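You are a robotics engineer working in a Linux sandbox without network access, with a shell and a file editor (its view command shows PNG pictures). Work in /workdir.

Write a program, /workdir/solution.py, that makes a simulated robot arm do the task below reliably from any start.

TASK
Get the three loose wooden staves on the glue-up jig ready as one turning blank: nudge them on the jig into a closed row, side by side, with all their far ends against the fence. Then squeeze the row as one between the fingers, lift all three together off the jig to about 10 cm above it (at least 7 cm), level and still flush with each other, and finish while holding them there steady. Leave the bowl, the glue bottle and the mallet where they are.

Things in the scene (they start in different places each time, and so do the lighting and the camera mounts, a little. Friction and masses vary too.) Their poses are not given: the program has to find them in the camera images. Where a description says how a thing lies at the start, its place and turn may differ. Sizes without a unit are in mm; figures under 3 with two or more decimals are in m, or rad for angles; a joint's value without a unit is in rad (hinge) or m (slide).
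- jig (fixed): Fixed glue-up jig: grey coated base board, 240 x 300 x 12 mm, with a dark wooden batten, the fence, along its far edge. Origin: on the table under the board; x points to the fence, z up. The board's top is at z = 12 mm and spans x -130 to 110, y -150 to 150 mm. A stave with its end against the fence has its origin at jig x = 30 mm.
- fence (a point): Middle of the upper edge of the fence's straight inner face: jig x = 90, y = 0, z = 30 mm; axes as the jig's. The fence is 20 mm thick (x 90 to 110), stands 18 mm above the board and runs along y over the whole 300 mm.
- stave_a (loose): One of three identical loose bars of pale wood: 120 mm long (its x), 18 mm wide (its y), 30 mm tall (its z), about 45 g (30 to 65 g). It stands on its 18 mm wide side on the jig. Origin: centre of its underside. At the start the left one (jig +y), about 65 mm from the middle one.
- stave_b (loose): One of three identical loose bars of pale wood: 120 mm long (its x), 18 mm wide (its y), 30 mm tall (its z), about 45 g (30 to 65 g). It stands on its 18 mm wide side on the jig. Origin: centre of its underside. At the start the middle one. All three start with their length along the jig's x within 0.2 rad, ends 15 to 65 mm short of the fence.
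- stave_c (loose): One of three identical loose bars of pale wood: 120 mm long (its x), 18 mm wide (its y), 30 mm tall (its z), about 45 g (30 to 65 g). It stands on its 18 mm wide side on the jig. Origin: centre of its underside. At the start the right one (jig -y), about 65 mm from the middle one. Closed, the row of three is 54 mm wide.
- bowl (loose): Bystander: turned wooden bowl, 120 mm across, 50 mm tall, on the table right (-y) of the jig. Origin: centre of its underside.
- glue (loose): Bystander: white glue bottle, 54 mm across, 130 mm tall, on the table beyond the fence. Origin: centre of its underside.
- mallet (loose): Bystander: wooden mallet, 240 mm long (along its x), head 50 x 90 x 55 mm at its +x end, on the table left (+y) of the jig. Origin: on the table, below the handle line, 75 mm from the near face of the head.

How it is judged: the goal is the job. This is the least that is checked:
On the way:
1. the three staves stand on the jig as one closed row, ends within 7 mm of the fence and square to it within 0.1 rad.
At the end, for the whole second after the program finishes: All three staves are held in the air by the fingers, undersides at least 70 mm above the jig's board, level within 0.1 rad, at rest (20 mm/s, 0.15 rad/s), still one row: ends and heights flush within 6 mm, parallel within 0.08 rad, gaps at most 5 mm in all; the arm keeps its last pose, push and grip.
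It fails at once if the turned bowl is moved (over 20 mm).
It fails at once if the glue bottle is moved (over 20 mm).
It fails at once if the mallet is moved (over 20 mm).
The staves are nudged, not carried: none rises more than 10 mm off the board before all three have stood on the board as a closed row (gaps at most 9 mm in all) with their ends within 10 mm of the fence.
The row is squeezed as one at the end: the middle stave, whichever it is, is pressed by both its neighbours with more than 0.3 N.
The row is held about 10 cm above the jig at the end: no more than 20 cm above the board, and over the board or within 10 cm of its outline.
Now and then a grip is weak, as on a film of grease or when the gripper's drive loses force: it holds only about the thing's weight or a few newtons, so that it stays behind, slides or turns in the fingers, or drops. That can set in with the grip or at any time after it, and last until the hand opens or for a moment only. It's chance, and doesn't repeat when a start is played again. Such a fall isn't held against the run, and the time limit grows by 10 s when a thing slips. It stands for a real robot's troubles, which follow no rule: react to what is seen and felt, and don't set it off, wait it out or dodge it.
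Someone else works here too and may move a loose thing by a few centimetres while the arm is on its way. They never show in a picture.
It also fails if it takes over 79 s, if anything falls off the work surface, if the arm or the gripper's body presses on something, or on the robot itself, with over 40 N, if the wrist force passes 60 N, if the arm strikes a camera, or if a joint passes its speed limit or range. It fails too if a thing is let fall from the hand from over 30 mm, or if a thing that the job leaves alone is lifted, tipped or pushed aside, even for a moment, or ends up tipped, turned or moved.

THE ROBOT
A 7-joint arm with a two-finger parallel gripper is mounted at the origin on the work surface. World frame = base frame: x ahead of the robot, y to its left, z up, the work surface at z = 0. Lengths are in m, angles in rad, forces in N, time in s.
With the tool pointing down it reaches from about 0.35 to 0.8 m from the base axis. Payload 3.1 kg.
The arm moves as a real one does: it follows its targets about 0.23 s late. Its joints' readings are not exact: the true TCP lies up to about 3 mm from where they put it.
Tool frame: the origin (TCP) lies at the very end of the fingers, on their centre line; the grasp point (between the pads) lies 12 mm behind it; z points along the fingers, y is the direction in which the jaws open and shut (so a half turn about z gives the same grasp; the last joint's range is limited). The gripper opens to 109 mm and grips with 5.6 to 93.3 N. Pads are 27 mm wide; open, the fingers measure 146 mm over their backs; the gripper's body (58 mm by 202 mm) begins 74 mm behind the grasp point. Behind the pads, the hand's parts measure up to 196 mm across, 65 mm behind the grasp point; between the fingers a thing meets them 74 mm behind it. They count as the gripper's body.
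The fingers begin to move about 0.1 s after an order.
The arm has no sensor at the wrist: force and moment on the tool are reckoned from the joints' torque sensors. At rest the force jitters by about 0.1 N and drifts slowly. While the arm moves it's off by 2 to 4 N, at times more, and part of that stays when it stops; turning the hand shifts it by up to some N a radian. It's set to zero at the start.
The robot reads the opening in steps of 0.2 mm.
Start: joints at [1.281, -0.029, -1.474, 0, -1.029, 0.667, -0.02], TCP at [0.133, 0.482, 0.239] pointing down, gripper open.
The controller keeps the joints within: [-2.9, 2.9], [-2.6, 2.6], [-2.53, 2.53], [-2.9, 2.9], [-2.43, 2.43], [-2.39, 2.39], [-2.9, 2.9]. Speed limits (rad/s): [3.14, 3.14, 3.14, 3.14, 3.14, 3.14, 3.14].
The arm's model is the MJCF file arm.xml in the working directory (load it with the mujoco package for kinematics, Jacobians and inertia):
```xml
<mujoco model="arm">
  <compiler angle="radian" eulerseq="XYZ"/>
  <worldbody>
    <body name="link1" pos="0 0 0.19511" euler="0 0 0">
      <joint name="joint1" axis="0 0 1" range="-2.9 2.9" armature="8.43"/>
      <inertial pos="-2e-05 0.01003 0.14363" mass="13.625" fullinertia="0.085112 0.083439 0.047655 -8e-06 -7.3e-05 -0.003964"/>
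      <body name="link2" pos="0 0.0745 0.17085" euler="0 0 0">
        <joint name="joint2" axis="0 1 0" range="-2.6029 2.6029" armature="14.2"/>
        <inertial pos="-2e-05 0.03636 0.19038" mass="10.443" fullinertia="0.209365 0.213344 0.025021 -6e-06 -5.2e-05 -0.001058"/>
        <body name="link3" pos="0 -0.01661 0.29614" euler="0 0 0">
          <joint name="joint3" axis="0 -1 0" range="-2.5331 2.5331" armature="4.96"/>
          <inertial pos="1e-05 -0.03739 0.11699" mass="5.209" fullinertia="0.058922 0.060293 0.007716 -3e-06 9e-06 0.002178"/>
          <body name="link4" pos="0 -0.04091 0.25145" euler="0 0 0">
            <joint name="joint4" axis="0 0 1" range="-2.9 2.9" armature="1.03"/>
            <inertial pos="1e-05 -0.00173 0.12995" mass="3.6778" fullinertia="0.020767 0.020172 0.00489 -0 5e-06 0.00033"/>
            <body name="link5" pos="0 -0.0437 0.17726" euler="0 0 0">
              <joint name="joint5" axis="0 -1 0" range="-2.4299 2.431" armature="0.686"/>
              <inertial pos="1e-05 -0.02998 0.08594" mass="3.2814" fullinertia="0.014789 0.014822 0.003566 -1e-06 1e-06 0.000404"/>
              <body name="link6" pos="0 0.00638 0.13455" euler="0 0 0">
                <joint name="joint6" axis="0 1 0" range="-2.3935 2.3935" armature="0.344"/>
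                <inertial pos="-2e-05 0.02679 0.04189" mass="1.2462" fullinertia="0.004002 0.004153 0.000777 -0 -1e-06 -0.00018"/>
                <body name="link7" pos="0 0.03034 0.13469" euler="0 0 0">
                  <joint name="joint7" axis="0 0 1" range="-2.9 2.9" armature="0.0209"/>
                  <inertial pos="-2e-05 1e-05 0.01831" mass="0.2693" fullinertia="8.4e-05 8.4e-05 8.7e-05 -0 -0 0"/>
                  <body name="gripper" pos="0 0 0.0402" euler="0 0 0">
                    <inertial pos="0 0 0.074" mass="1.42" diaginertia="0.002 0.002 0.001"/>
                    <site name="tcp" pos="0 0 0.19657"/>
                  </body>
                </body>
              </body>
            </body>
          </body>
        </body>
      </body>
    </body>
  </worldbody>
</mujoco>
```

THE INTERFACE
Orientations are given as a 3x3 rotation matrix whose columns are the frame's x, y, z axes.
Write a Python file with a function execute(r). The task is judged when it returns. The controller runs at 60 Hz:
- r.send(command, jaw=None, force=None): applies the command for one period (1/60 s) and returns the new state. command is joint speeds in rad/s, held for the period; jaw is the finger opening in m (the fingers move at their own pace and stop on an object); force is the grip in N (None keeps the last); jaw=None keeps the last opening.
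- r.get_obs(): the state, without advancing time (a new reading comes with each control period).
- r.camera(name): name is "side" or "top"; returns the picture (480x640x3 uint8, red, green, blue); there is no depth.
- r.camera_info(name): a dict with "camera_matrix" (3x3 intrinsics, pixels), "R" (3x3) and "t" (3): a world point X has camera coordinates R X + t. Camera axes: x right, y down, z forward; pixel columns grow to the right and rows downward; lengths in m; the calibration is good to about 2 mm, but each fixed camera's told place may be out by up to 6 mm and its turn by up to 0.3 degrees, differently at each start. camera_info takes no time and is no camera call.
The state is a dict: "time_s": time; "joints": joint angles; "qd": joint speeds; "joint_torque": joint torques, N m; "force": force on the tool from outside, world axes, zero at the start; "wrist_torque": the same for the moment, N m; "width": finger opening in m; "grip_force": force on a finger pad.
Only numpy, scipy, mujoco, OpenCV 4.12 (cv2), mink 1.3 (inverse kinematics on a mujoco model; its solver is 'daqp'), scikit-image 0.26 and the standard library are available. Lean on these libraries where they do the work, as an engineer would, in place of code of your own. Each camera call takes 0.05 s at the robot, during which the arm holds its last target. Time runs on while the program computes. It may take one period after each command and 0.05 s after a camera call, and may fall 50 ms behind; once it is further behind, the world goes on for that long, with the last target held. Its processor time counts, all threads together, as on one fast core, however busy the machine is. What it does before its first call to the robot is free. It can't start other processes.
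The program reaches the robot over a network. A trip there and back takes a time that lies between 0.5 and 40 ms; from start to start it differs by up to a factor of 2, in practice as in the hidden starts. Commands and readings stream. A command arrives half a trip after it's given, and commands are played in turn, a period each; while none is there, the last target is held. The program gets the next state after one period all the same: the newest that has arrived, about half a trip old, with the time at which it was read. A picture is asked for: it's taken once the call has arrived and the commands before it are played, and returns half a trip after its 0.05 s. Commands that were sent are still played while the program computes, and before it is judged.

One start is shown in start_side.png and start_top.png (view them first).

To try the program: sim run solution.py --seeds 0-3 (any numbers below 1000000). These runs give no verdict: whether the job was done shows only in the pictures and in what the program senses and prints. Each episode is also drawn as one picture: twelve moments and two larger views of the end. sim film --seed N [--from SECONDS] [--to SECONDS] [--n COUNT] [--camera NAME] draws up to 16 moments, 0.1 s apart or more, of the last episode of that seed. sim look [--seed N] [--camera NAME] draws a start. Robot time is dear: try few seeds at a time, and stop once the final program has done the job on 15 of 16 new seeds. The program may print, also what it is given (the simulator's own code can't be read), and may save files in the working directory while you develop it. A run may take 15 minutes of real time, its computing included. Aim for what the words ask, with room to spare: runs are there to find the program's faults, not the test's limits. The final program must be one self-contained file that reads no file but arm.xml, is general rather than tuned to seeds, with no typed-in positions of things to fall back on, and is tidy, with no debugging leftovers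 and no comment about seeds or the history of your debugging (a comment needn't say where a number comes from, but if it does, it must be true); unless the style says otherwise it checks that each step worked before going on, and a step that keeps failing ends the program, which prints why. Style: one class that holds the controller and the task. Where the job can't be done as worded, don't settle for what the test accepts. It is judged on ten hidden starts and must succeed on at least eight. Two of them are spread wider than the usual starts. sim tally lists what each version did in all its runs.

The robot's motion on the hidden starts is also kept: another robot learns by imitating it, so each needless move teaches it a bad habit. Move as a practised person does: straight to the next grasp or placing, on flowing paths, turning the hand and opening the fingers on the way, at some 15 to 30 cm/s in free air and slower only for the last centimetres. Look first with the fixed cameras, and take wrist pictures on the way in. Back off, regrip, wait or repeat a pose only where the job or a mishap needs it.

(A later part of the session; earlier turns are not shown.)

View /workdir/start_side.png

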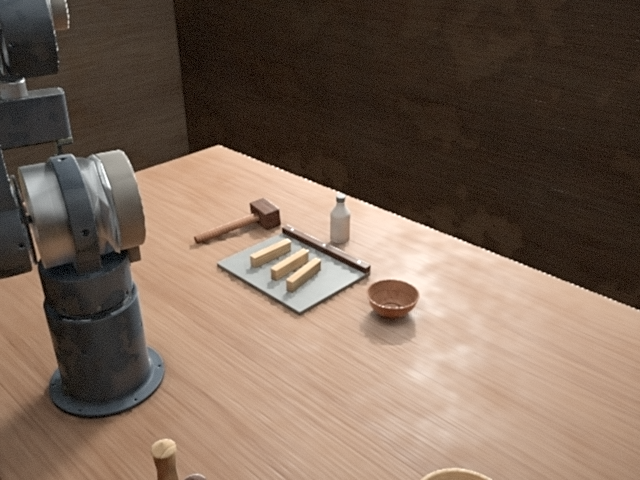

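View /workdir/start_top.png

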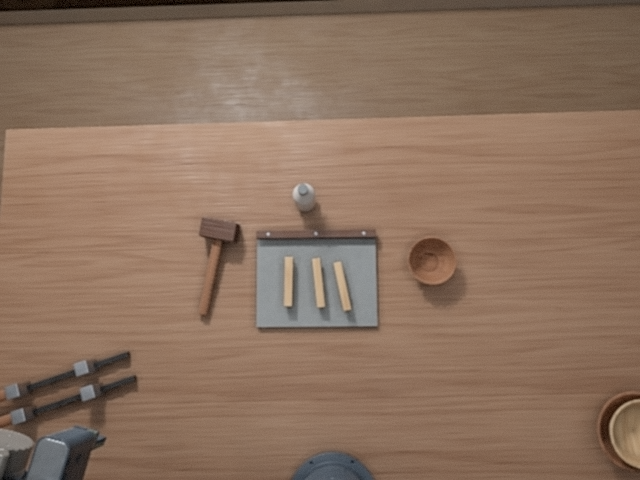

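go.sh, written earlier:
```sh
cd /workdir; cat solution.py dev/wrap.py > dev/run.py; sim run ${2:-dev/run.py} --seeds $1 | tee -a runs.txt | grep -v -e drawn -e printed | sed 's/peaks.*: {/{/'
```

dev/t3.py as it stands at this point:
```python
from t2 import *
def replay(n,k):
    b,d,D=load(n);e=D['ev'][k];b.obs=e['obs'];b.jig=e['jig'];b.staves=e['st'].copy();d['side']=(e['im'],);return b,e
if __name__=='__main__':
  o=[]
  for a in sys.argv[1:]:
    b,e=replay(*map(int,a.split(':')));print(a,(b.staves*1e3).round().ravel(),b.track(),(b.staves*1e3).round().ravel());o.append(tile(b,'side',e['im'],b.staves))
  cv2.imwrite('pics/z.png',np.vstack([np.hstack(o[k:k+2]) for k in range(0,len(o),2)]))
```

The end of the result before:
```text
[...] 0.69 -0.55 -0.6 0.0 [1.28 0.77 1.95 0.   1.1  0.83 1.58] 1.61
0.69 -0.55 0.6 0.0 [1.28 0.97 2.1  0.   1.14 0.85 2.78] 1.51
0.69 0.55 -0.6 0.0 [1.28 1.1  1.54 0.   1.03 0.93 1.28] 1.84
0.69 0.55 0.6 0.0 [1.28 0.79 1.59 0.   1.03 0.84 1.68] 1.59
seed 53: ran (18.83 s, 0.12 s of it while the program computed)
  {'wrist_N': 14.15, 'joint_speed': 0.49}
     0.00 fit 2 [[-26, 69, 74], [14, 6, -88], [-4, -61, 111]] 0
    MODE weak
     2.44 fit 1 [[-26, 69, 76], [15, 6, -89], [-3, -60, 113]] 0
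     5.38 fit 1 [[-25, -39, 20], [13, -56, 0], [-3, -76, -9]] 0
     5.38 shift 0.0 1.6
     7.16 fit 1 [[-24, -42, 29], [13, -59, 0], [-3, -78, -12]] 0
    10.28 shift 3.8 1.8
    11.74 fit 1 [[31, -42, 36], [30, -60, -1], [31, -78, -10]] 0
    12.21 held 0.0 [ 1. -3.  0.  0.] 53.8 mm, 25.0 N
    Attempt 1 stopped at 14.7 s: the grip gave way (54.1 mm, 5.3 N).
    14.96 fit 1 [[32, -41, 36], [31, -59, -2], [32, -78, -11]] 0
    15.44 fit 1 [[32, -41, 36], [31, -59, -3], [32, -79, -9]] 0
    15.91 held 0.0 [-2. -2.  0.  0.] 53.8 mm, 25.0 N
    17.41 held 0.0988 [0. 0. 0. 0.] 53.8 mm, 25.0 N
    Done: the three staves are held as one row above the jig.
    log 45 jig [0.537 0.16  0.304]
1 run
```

```bash
cd /workdir; sh dev/go.sh 30-32 dev/inj.py
```

```text
seed 30: ran (19.43 s, 0.1 s of it while the program computed)
  {'wrist_N': 13.47, 'joint_speed': 0.48}
     0.00 fit 2 [[4, 72, -163], [-14, 3, 63], [10, -66, 102]] 0
    MODE slide
     2.99 fit 1 [[5, 73, -161], [-13, 4, 65], [11, -64, 102]] 0
     6.09 fit 1 [[5, -40, -2], [-11, -58, -4], [10, -77, 5]] 0
     6.09 shift 0.0 -0.7
     7.88 fit 1 [[5, -41, -1], [-11, -59, -7], [10, -77, 6]] 0
    10.79 shift 2.9 0.8
    12.28 fit 1 [[31, -41, 2], [31, -59, -6], [31, -77, -2]] 0
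    12.76 held 0.0 [ 0. -1.  0.  0.] 53.8 mm, 25.0 N
    Attempt 1 stopped at 13.7 s: the grip gave way (50.4 mm, 25.0 N).
    14.24 fit 1 [[32, -40, 6], [31, -58, -5], [32, -76, -5]] 0
    14.90 fit 1 [[33, -39, 8], [32, -58, -4], [32, -76, -9]] 0
    16.02 fit 1 [[33, -39, 9], [32, -58, -4], [33, -76, -12]] 0
    16.49 held 0.0 [-1.  0.  0.  0.] 53.8 mm, 25.0 N
    18.01 held 0.0981 [ 0.  0. -1.  0.] 53.8 mm, 25.0 N
    Done: the three staves are held as one row above the jig.
    log 48 jig [ 0.547 -0.068  0.067]
seed 31: ran (19.97 s, 0.11 s of it while the program computed)
  {'wrist_N': 13.4, 'joint_speed': 0.5}
     0.00 fit 2 [[-1, 56, -132], [13, -4, 187], [0, -70, -155]] 0
    MODE stagger
     3.48 fit 1 [[0, 57, -136], [14, -2, 192], [1, -68, -156]] 0
     4.84 fit 1 [[1, 57, -137], [14, -2, 195], [1, -68, -156]] 0
     6.17 fit 1 [[-7, 57, -157], [15, -2, 197], [1, -68, -156]] 0
     7.95 fit 1 [[-2, 57, -143], [15, -2, 196], [1, -68, -157]] 0
    10.85 fit 1 [[-1, -47, 15], [13, -65, -6], [1, -83, 0]] 0
    10.85 shift 0.0 -0.1
    12.62 fit 1 [[0, -48, 22], [12, -65, -9], [1, -83, 0]] 0
    15.23 shift 0.6 0.1
    16.68 fit 1 [[31, -47, 24], [30, -65, -9], [31, -83, -3]] 0
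    17.14 held 0.0 [ 0. -2.  0.  0.] 53.8 mm, 25.0 N
    18.57 held 0.0984 [0. 0. 0. 0.] 53.8 mm, 25.0 N
    Done: the three staves are held as one row above the jig.
    log 46 jig [ 0.55  -0.207 -0.018]
seed 32: ran (18.27 s, 0.12 s of it while the program computed)
  {'wrist_N': 12.68, 'joint_speed': 0.53}
     0.00 fit 2 [[0, 75, 73], [6, 0, 15], [-5, -57, 29]] 0
    MODE stay
     2.38 fit 1 [[1, 76, 76], [8, 2, 13], [-2, -51, 35]] 0
     5.22 fit 1 [[0, -19, 9], [7, -37, -14], [-4, -55, 12]] 0
     5.22 shift 0.0 -6.0
     6.99 fit 1 [[1, -19, 17], [6, -37, -16], [-5, -54, 12]] 0
     9.79 shift 2.2 -0.8
    11.28 fit 1 [[32, -19, 25], [31, -37, -17], [31, -55, 8]] 0
    11.73 held 0.0 [ 0. -3.  0.  0.] 53.8 mm, 25.0 N
    Attempt 1 stopped at 12.8 s: the grip gave way (54.7 mm, 0.0 N).
    13.28 fit 1 [[33, -18, 28], [32, -36, -16], [32, -54, 2]] 0
    13.79 fit 1 [[34, -18, 30], [32, -36, -16], [32, -54, -2]] 0
    14.91 fit 1 [[34, -17, 33], [32, -35, -16], [33, -53, -8]] 0
    15.37 held 0.0 [-2. -3.  0.  0.] 53.8 mm, 25.0 N
    16.85 held 0.098 [0. 0. 2. 0.] 53.8 mm, 25.0 N
    Done: the three staves are held as one row above the jig.
    log 47 jig [ 0.44   0.114 -0.124]
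3 run
```

```bash
cd /workdir; cat > dev/t6.py <<'E'
from t3 import *
for n in range(32,45):
    b,e=replay(n,-1);o=[]
    for off in([0,0,0,0],[0,0,.009,0],[0,0,0,.12],[0,0,0,-.12]):
        a=e['around']+off;r=b.find_gripped_row(a,([0],[0],np.arange(-.024,.0031,.001),np.arange(-.3,.31,.02)))-a;o.append((r[2:]*1e3).round())
    print(n,*o)
E
python dev/t6.py; sed -n 1,345p solution.py; awk 'length>104{print FILENAME":"FNR}' solution.py
```

```bash
cd /workdir; sim run solution.py --seeds 1000-1003 | grep -v printed
```

```text
32 [1. 0.] [-7.  0.] [   1. -120.] [  1. 120.]
33 [1. 0.] [-8.  0.] [   1. -120.] [  1. 120.]
34 [-1.  0.] [-16. 100.] [  -1. -120.] [  0. 100.]
35 [  2. -20.] [ -6. -40.] [   3. -160.] [ 3. 80.]
36 [2. 0.] [  3. 300.] [   2. -120.] [  2. 120.]
37 [1. 0.] [ -7. -20.] [   1. -120.] [  2. 100.]
38 [1. 0.] [-8.  0.] [   1. -120.] [  1. 120.]
39 [1. 0.] [-8.  0.] [   1. -120.] [  1. 120.]
40 [  2. -20.] [ -7. -20.] [   2. -140.] [  2. 100.]
41 [0. 0.] [-8.  0.] [   0. -100.] [  0. 120.]
42 [1. 0.] [ -7. -20.] [   1. -120.] [  1. 120.]
43 [1. 0.] [-8.  0.] [   0. -100.] [  2. 100.]
44 [0. 0.] [-9.  0.] [   0. -120.] [  0. 120.]
"""Nudge three staves into a row against the jig's fence, then lift them as one.

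The sides of the spread fingers sweep the staves together and square them. The
nearly shut fingers then push all three ends until the fence is felt, open,
slide up along the row, squeeze it at its middle and lift it.

All poses are in the jig's frame. A stave is (x, y, yaw). The hand always points
down and is (x, y, z, yaw), with the jaws across the staves at yaw 0.
"""
import itertools

import cv2
import mink
import mujoco
import numpy as np
from scipy.optimize import least_squares
from scipy.special import expit

# Scene
BOARD_Z, BOARD_NEAR, BOARD_SIDE, FENCE_X = 0.012, -0.130, 0.150, 0.090
BOARD = np.array([[BOARD_NEAR, -BOARD_SIDE, BOARD_Z], [FENCE_X, -BOARD_SIDE, BOARD_Z],
                  [FENCE_X, BOARD_SIDE, BOARD_Z], [BOARD_NEAR, BOARD_SIDE, BOARD_Z]])
LENGTH, WIDTH, HEIGHT = 0.120, 0.018, 0.030
ROW_WIDTH = 3 * WIDTH
SEATED_X = FENCE_X - LENGTH / 2
UNIT_BOX = np.array(list(itertools.product((-0.5, 0.5), (-0.5, 0.5), (0, 1))))
FACING_EDGES = np.array(  # the box's edges that the side camera can see
    [(0, 1), (2, 3), (0, 2), (1, 3), (0, 4), (1, 5), (3, 7), (4, 5), (5, 7)])

# Robot
DT = 1 / 60
START_JOINTS = np.array([1.281, -0.029, -1.474, 0, -1.029, 0.667, -0.02])
PAD_HALF, FINGER_THICKNESS = 0.0135, 0.0185
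MAX_JOINT_SPEED = 2.2
SHOULDER = np.array([(0.14 * np.cos(angle), 0.14 * np.sin(angle), z)  # a drum around it, in the world
                     for angle in np.radians(np.arange(0, 360, 30)) for z in (0.26, 0.47)])

# Motion
TRAVEL, HOP, PUSH, DESCEND, TOUCH = 0.28, 0.15, 0.08, 0.07, 0.018  # speeds, m/s
TURN_SPEED = 1.7
RAMP_TICKS = 22
WORK_Z = BOARD_Z + 0.0065
CLEAR_Z = BOARD_Z + HEIGHT + 0.022
STANDOFF = 0.018  # from a finger coming down to the nearest stave
LIFT = np.array([-0.010, 0, 0.100, 0])  # leans back a little to leave the fence cleanly
PUSH_JAW = 0.012  # each finger bears on the ends of two staves
STRADDLE_JAW = 0.086
GRIP_FORCE, TOUCH_FORCE, BUMP_FORCE = 25.0, 4.0, 14.0
ATTEMPTS = 4


def rot_z(angle):
    c, s = np.cos(angle), np.sin(angle)
    return np.array([[c, -s, 0], [s, c, 0], [0, 0, 1]])


def grid(xs, ys, z):
    """Points of a level grid, shaped (len(xs), len(ys), 3)."""
    return np.stack(np.meshgrid(xs, ys, [z], indexing="ij"), -1)[:, :, 0]


def stave_corners(stave):
    return UNIT_BOX * [LENGTH, WIDTH, HEIGHT] @ rot_z(stave[2]).T + [stave[0], stave[1], BOARD_Z]


def projection(info, jig, error=np.zeros(6)):
    """3x4 matrix from the jig's frame to pixels, with a shift and turn of the camera."""
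    turn = cv2.Rodrigues(error[3:])[0] @ info["R"]
    centre = -info["R"].T @ info["t"] + error[:3]
    return info["camera_matrix"] @ turn @ np.c_[rot_z(jig[2]), np.r_[jig[:2], 0] - centre]


def project(camera, points):
    rays = points @ camera[:, :3].T + camera[:, 3]
    return rays[..., :2] / rays[..., 2:]


def sample(image, pixels):
    """Bilinear lookup at an array of (column, row) positions."""
    table = pixels.reshape(-1, pixels.shape[-2], 2).astype(np.float32)
    values = cv2.remap(image, table, None, cv2.INTER_LINEAR, borderMode=cv2.BORDER_REPLICATE)
    return values.reshape(pixels.shape[:-1] + image.shape[2:])


def normals(directions):
    return directions[..., ::-1] * [-1, 1] / np.linalg.norm(directions, axis=-1, keepdims=True)


def inside(camera, corners, pixels):
    """How far pixels lie within a convex body's outline; negative outside it."""
    seen = project(camera, corners)
    hull = seen[cv2.convexHull(seen.astype(np.float32), returnPoints=False)[:, 0]]
    inward = normals(np.roll(hull, -1, 0) - hull)
    return (inward @ pixels.T - (inward * hull).sum(1)[:, None]).min(0)


def warmth(image):
    """Red against blue: high on wood, low on the grey board, in light or shade."""
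    red, blue = image[..., 0].astype(np.float32), image[..., 2].astype(np.float32)
    return (red - blue) / (cv2.GaussianBlur(red + blue, (0, 0), 1.2) + 10)


class BlankMaker:
    """The controller and the task. A step that goes wrong raises RuntimeError."""

    def __init__(self, robot):
        self.robot = robot
        self.model = mujoco.MjModel.from_xml_path("arm.xml")
        self.measured = mink.Configuration(self.model)
        self.commanded = mink.Configuration(self.model, START_JOINTS)
        self.tool_task = mink.FrameTask("tcp", "site", position_cost=1.0, orientation_cost=1.0)
        self.posture_task = mink.PostureTask(self.model, 2e-3 * np.array([0, 0, 0, 1, 0, 1, 0]))
        self.posture_task.set_target(START_JOINTS)
        self.limits = [mink.ConfigurationLimit(self.model, min_distance_from_limits=0.08)]
        self.obs = robot.get_obs()
        self.jaw = self.obs["width"]
        self.path = np.zeros((0, 4))  # steps of the hand still to be sent, one per period
        self.target = None  # hand pose last sent
        self.jig = None  # (x, y, yaw) in the world
        self.cameras = None
        self.backdrop = None  # side picture without the hand in it
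        self.staves = None  # left to right

    # ---------------------------------------------------------------- task

    def run(self):
        for attempt in range(ATTEMPTS):
            try:
                if self.staves is None:
                    self.survey()
                else:
                    self.recover()
                if not self.row_closed():
                    self.close_row()
                if not self.row_seated():
                    self.push_to_fence()
                self.squeeze()
                self.lift()
                print("Done: the three staves are held as one row above the jig.")
                return
            except RuntimeError as fault:
                reason = fault
                print(f"Attempt {attempt + 1} stopped at {self.obs['time_s']:.1f} s: {reason}.")
                if self.stave_toppled():
                    reason = "a stave lies on its wide side, and nudging cannot stand it up"
                    break
        print(f"Giving up: {reason}.")

    def row_closed(self):
        spread = self.staves[0, 1] - self.staves[2, 1]
        return spread < 2 * WIDTH + 0.007 and np.abs(self.staves[:, 2]).max() < 0.08

    def row_seated(self):
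        x = self.staves[:, 0]
        return self.row_closed() and np.ptp(x) < 0.005 and abs(x.mean() - SEATED_X) < 0.006

    def close_row(self):
        """Sweep the left stave into the other two with the sides of the spread fingers."""
        for _ in range(ATTEMPTS):
            if not self.staggered() and self.come_down(self.sweep_start, unless=self.staggered):
                break
            self.advance_straggler()
        else:
            raise RuntimeError("the staves could not be brought abreast")
        x, _, z, yaw = self.goal()
        _, last_y, last_yaw = self.staves[2]
        follow_through = 0.010 + 0.045 * abs(last_yaw)  # turns the last stave square
        row_y = max(last_y - follow_through, WIDTH - BOARD_SIDE) + WIDTH
        self.move([x, row_y + ROW_WIDTH / 2 + PAD_HALF, z, yaw], PUSH)
        self.settle()
        felt_y = self.hand()[1] - PAD_HALF - ROW_WIDTH / 2
        self.staves[:, 1] = felt_y + WIDTH * np.array([1, 0, -1])
        self.staves[:, 2] = 0
        self.look()
        offset = felt_y - self.staves[:, 1].mean()
        if not self.row_closed() or abs(offset) > 0.013:
            raise RuntimeError("the sweep did not close the row")
        self.shift_jig(0, offset)

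    def staggered(self):
        """Whether the staves overlap too little lengthwise to push each other square."""
        x = self.staves[:, 0]
        return np.abs(np.diff(x)).max() > 0.055 or abs(x[1:].mean() - x[0]) > 0.048

    def advance_straggler(self):
        """Nudge the rearmost stave up towards the others."""
        self.come_down(lambda: self.push_start(self.staves[self.staves[:, 0].argmin(), None]))
        _, y, z, yaw = self.goal()
        x = self.staves[:, 0].max() - 0.025
        self.move([x - LENGTH / 2 - PAD_HALF, y, z, yaw], PUSH)
        self.settle()
        self.staves[self.staves[:, 0].argmin(), 0] = x
        self.look()

    def push_to_fence(self):
        """Push the three near ends together until the fence stops them."""
        if not self.come_down(lambda: self.push_start(self.staves),
                              unless=lambda: not self.row_closed()):
            raise RuntimeError("the row has come apart")
        _, y, z, yaw = self.goal()
        expected = FENCE_X - LENGTH - PAD_HALF
        self.move([expected - 0.008, y, z, yaw], PUSH)
        touched = self.touch([expected + 0.020, y, z, yaw], TOUCH)
        contact = self.hand()[0]
        self.halt(at=[contact - 0.005, y, z, yaw])
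        self.wait(lambda: self.hand()[0] < contact - 0.001)
        if not touched or abs(contact - expected) > 0.015:
            raise RuntimeError("the fence was not felt where it was seen")
        self.shift_jig(contact - expected, y - self.staves[:, 1].mean())
        self.staves[:, 0] = SEATED_X

    def squeeze(self):
        """Bring the open fingers to the middle of the row and close them on it."""
        if self.goal()[2] > CLEAR_Z:
            self.come_down(self.grasp_start)
        else:
            self.open_jaw()
            self.move(np.insert(self.grasp_start()[0], 2, WORK_Z), HOP)
        self.settle(0.006)
        self.look()
        if not self.row_seated():
            raise RuntimeError("the row does not stand closed against the fence")
        self.jaw = 0.0
        if not self.wait(self.row_gripped, ticks=4):
            raise RuntimeError(f"no firm grip on the row ({self.grip_report()})")

    def lift(self):
        """Raise the row, feeling the grip all the way, and see that it hangs true."""
        grasp, start = self.goal(), self.hand()
        near = np.arange(-0.007, 0.0071, 0.001)
        row = self.find_gripped_row(np.r_[start[:2], BOARD_Z + HEIGHT / 2, 0], (near, near, [0], [0]))
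        fault = None
        if not (self.move(grasp + LIFT, HOP, self.grip_lost) or self.settle(until=self.grip_lost)):
            row[:3] += (self.hand() - start)[:3]
            sinks, tilts = np.arange(-0.024, 0.0031, 0.001), np.arange(-0.3, 0.31, 0.02)
            _, _, rise, tilt = self.find_gripped_row(row, ([0], [0], sinks, tilts)) - row
            self.tick()
            if rise < -0.005 or abs(tilt) > 0.07:
                fault = f"the row slid {-rise * 1000:.0f} mm and turned {tilt:.2f} rad in the fingers"
            elif self.row_gripped():
                return
        fault = fault or f"the grip gave way ({self.grip_report()})"
        self.set_down(grasp)
        raise RuntimeError(fault)

    def set_down(self, grasp):
        """Lower whatever is still between the fingers until the board takes it."""
        def empty():
            return self.obs["width"] < WIDTH / 2

        self.finish_path()
        if self.obs["width"] < ROW_WIDTH - 0.002:
            self.wait(lambda: empty() or self.obs["grip_force"] > GRIP_FORCE / 2, ticks=3)
        place = grasp - [0.002, 0, 0, 0]
        above = np.r_[place[:2], min(self.goal()[2], place[2] + 0.025), place[3]]
        if not self.move(above, HOP, until=empty):
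            self.touch(place, 2 * TOUCH, unless=empty)

    def recover(self):
        """Let go and find the staves again, clearing the top camera's view if need be."""
        if self.jaw == 0.0:
            self.open_jaw()
            self.settle()
            if self.track() and self.row_closed():
                return
        bearing = np.arctan2(self.jig[1], self.jig[0]) + 0.65
        aside = rot_z(-self.jig[2]) @ (rot_z(bearing) @ [0.5, 0, 0.16] - np.r_[self.jig[:2], 0])
        self.rise()
        self.move([*aside, np.pi / 2], TRAVEL)
        self.settle(0.02)
        self.survey()

    def sweep_start(self):
        """Hand (x, y, yaw) and opening that put both fingers beside the left stave."""
        left_x = self.staves[0, 0]
        x = left_x + np.clip(self.staves[:, 0].mean() - left_x, -0.008, 0.008)
        x = min(x, 0.010)  # keeps the gripper's body on this side of the glue bottle
        y = max(stave_corners(stave)[:, 1].max() for stave in self.staves) + STANDOFF + PAD_HALF
        return np.array([x, y, np.pi / 2]), 2 * min(0.040, 0.047 - abs(x - left_x))

    def push_start(self, staves):
        """Hand (x, y, yaw) and opening that put the fingers behind these staves' near ends."""
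        x = self.staves[:, 0].min() - LENGTH / 2 - STANDOFF - PAD_HALF
        y = np.mean(staves[:, 1] - LENGTH / 2 * np.sin(staves[:, 2]))
        return np.array([x, y, 0]), PUSH_JAW

    def grasp_start(self):
        """Hand (x, y, yaw) and opening that put the fingers astride the seated row."""
        return np.array([SEATED_X, self.staves[:, 1].mean(), 0]), STRADDLE_JAW

    def come_down(self, plan, unless=lambda: False):
        """Go to where plan() says, and look that the spot still holds before descending.

        Returns False, with the hand still up, if the look makes unless() true.
        """
        self.rise()
        for _ in range(ATTEMPTS):
            spot, self.jaw = plan()
            hover = np.insert(spot, 2, CLEAR_Z)
            way = hover - self.goal()
            distance = np.linalg.norm(way[:2])
            if distance > 0.18:  # a long way: stay well above the mallet
                self.move(hover - way * 0.03 / distance + [0, 0, 0.03, 0], TRAVEL)
            self.move(hover, HOP)
            self.finish_path()
            self.look()
            if unless():
                return False
            if np.linalg.norm(plan()[0] - spot) < 0.007:
                self.move(np.insert(spot, 2, WORK_Z), DESCEND)
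                return True
        raise RuntimeError("the staves keep moving")

    def rise(self):
        """Take the fingers up above the staves, drawing away from the face they pushed."""
        x, y, z, yaw = self.goal()
        if z < CLEAR_Z - 0.001:
            x, y = x - 0.006 * np.cos(yaw), y + 0.006 * np.sin(yaw)
            self.move([x, y, z, yaw], PUSH)
            self.move([x, y, CLEAR_Z, yaw], HOP)

    # ------------------------------------------------------------- gripper

    def open_jaw(self):
        self.jaw = STRADDLE_JAW
        if not self.wait(lambda: self.obs["width"] > ROW_WIDTH + 0.010):
            raise RuntimeError("the fingers did not open")

    def row_gripped(self):
        return abs(self.obs["width"] - ROW_WIDTH) < 0.002 and self.obs["grip_force"] > GRIP_FORCE / 2

    def grip_lost(self):
        return not self.row_gripped()

    def stave_toppled(self):
        """Whether the fingers have closed on a row that is wider by a toppled stave."""
        return self.jaw == 0.0 and self.obs["width"] > 2 * WIDTH + HEIGHT - 0.002

    def grip_report(self):
        return f"{self.obs['width'] * 1000:.1f} mm, {self.obs['grip_force']:.1f} N"

    # -------------------------------------------------------------- motion

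    def tool_pose(self, configuration):
        tool = configuration.get_transform_frame_to_world("tcp", "site")
solution.py:483
solution.py:499
solution.py:559
```

```text
seed 1000: ran (15.19 s, 0.1 s of it while the program computed)
  peaks (forces smoothed over 0.04 s; joint_speed as a share of its limit): {'wrist_N': 13.4, 'joint_speed': 0.51}
    Done: the three staves are held as one row above the jig.
seed 1001: ran (15.7 s, 0.12 s of it while the program computed)
  peaks (forces smoothed over 0.04 s; joint_speed as a share of its limit): {'wrist_N': 12.01, 'joint_speed': 0.47}
    Done: the three staves are held as one row above the jig.
seed 1002: ran (15.27 s, 0.11 s of it while the program computed)
  peaks (forces smoothed over 0.04 s; joint_speed as a share of its limit): {'wrist_N': 12.16, 'joint_speed': 0.49}
    Done: the three staves are held as one row above the jig.
seed 1003: ran (14.87 s, 0.11 s of it while the program computed)
  peaks (forces smoothed over 0.04 s; joint_speed as a share of its limit): {'wrist_N': 12.81, 'joint_speed': 0.48}
    Done: the three staves are held as one row above the jig.
seed 1000 drawn, picture: /workdir/pics/film_64_1000.png
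seed 1001 drawn, picture: /workdir/pics/film_64_1001.png
seed 1002 drawn, picture: /workdir/pics/film_64_1002.png
seed 1003 drawn, picture: /workdir/pics/film_64_1003.png
4 run
```

```bash
cd /workdir; sim run solution.py --seeds 1004-1015 | grep -v -e printed -e drawn | sed 's/peaks.*: {/{/'; sim tally | tail -9; python - <<'E'
import cv2,glob,numpy as np
o=[]
for s in range(1000,1016):
    im=cv2.imread(glob.glob(f'pics/film_*_{s}.png')[0])[790:990,800:1050];im=cv2.resize(im,None,fx=1.7,fy=1.7,interpolation=2);cv2.putText(im,str(s),(3,18),0,.6,(0,255,255),2);o.append(im)
cv2.imwrite('pics/z.png',np.vstack([np.hstack(o[k:k+4]) for k in range(0,16,4)]))
E
```

View /workdir/pics/z.png

View /workdir/pics/film_64_1001.png

```text
seed 1004: ran (15.73 s, 0.12 s of it while the program computed)
  {'wrist_N': 12.98, 'joint_speed': 0.5}
    Done: the three staves are held as one row above the jig.
seed 1005: ran (15.24 s, 0.1 s of it while the program computed)
  {'wrist_N': 13.5, 'joint_speed': 0.5}
    Done: the three staves are held as one row above the jig.
seed 1006: ran (15.43 s, 0.1 s of it while the program computed)
  {'wrist_N': 13.65, 'joint_speed': 0.51}
    Done: the three staves are held as one row above the jig.
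seed 1007: ran (15.02 s, 0.12 s of it while the program computed)
  {'wrist_N': 10.13, 'joint_speed': 0.54}
    Done: the three staves are held as one row above the jig.
seed 1008: ran (14.67 s, 0.12 s of it while the program computed)
  {'wrist_N': 11.12, 'joint_speed': 0.49}
    Done: the three staves are held as one row above the jig.
seed 1009: ran (15.36 s, 0.11 s of it while the program computed)
  {'wrist_N': 11.43, 'joint_speed': 0.52}
    Done: the three staves are held as one row above the jig.
seed 1010: ran (15.37 s, 0.11 s of it while the program computed)
  {'wrist_N': 14.87, 'joint_speed': 0.46}
    Done: the three staves are held as one row above the jig.
seed 1011: ran (15.27 s, 0.11 s of it while the program computed)
  {'wrist_N': 11.87, 'joint_speed': 0.51}
    Done: the three staves are held as one row above the jig.
seed 1012: ran (14.89 s, 0.12 s of it while the program computed)
  {'wrist_N': 15.91, 'joint_speed': 0.48}
    Done: the three staves are held as one row above the jig.
seed 1013: ran (15.33 s, 0.11 s of it while the program computed)
  {'wrist_N': 12.11, 'joint_speed': 0.49}
    Done: the three staves are held as one row above the jig.
seed 1014: ran (15.41 s, 0.1 s of it while the program computed)
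  {'wrist_N': 14.38, 'joint_speed': 0.47}
    Done: the three staves are held as one row above the jig.
seed 1015: ran (16.07 s, 0.11 s of it while the program computed)
  {'wrist_N': 12.01, 'joint_speed': 0.51}
    Done: the three staves are held as one row above the jig.
12 run
version 4, dev/fing.py: 1 runs, on seeds 4; peak wrist force 2 N, highest fall 0 mm, largest shift of a thing to be left alone 0 mm
version 5, dev/run.py: 2 runs, on seeds 0-1; peak wrist force 13 N, highest fall 0 mm, largest shift of a thing to be left alone 0 mm
version 6, dev/run.py: 8 runs, on seeds 1-8; peak wrist force 16 N, highest fall 0 mm, largest shift of a thing to be left alone 0 mm
version 7, dev/inj.py: 6 runs, on seeds 20-25; peak wrist force 14 N, highest fall 61 mm, largest shift of a thing to be left alone 0 mm
version 8, dev/run.py: 13 runs, on seeds 22,30-41; peak wrist force 2 N, highest fall 0 mm, largest shift of a thing to be left alone 0 mm
version 9, dev/run.py: 1 runs, on seeds 40; peak wrist force 13 N, highest fall 0 mm, largest shift of a thing to be left alone 0 mm
version 10, dev/run.py: 12 runs, on seeds 50-61; peak wrist force 14 N, highest fall 0 mm, largest shift of a thing to be left alone 0 mm
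version 11, dev/inj.py: 4 runs, on seeds 30-32,53; peak wrist force 14 N, highest fall 1 mm, largest shift of a thing to be left alone 0 mm
version 12, solution.py as it stands: 16 runs, on seeds 1000-1015; peak wrist force 16 N, highest fall 0 mm, largest shift of a thing to be left alone 0 mm
```

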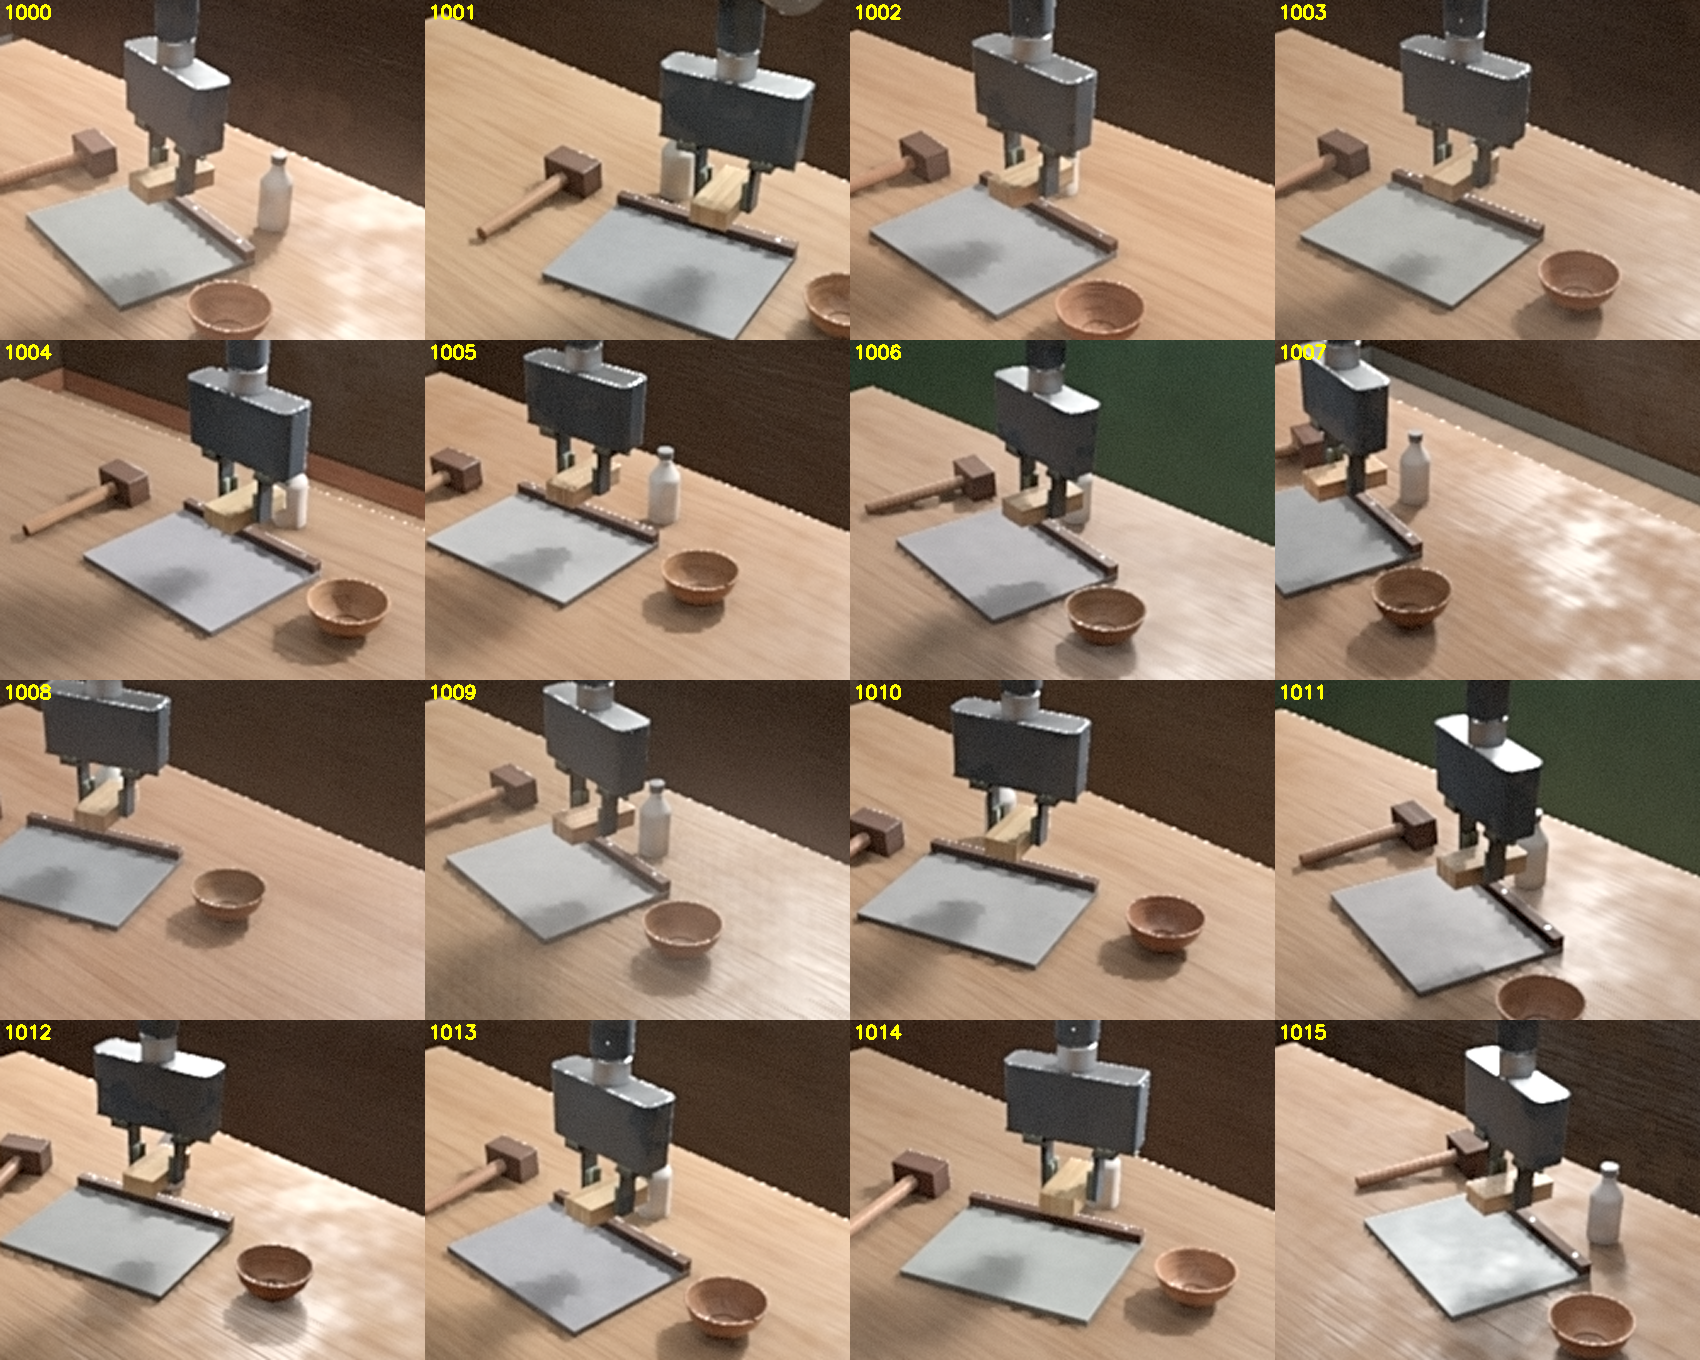

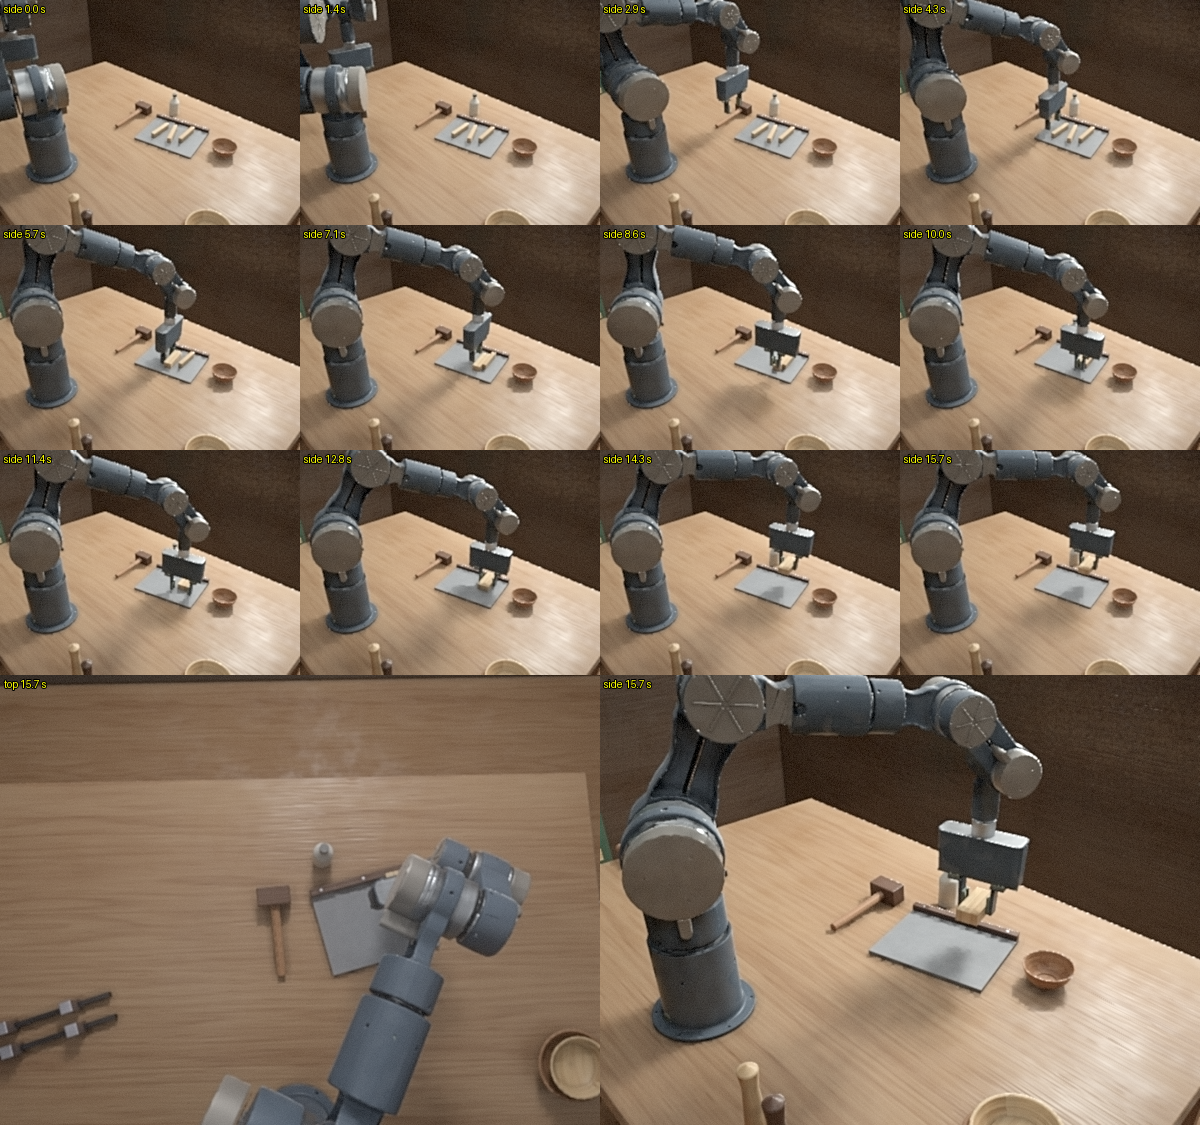

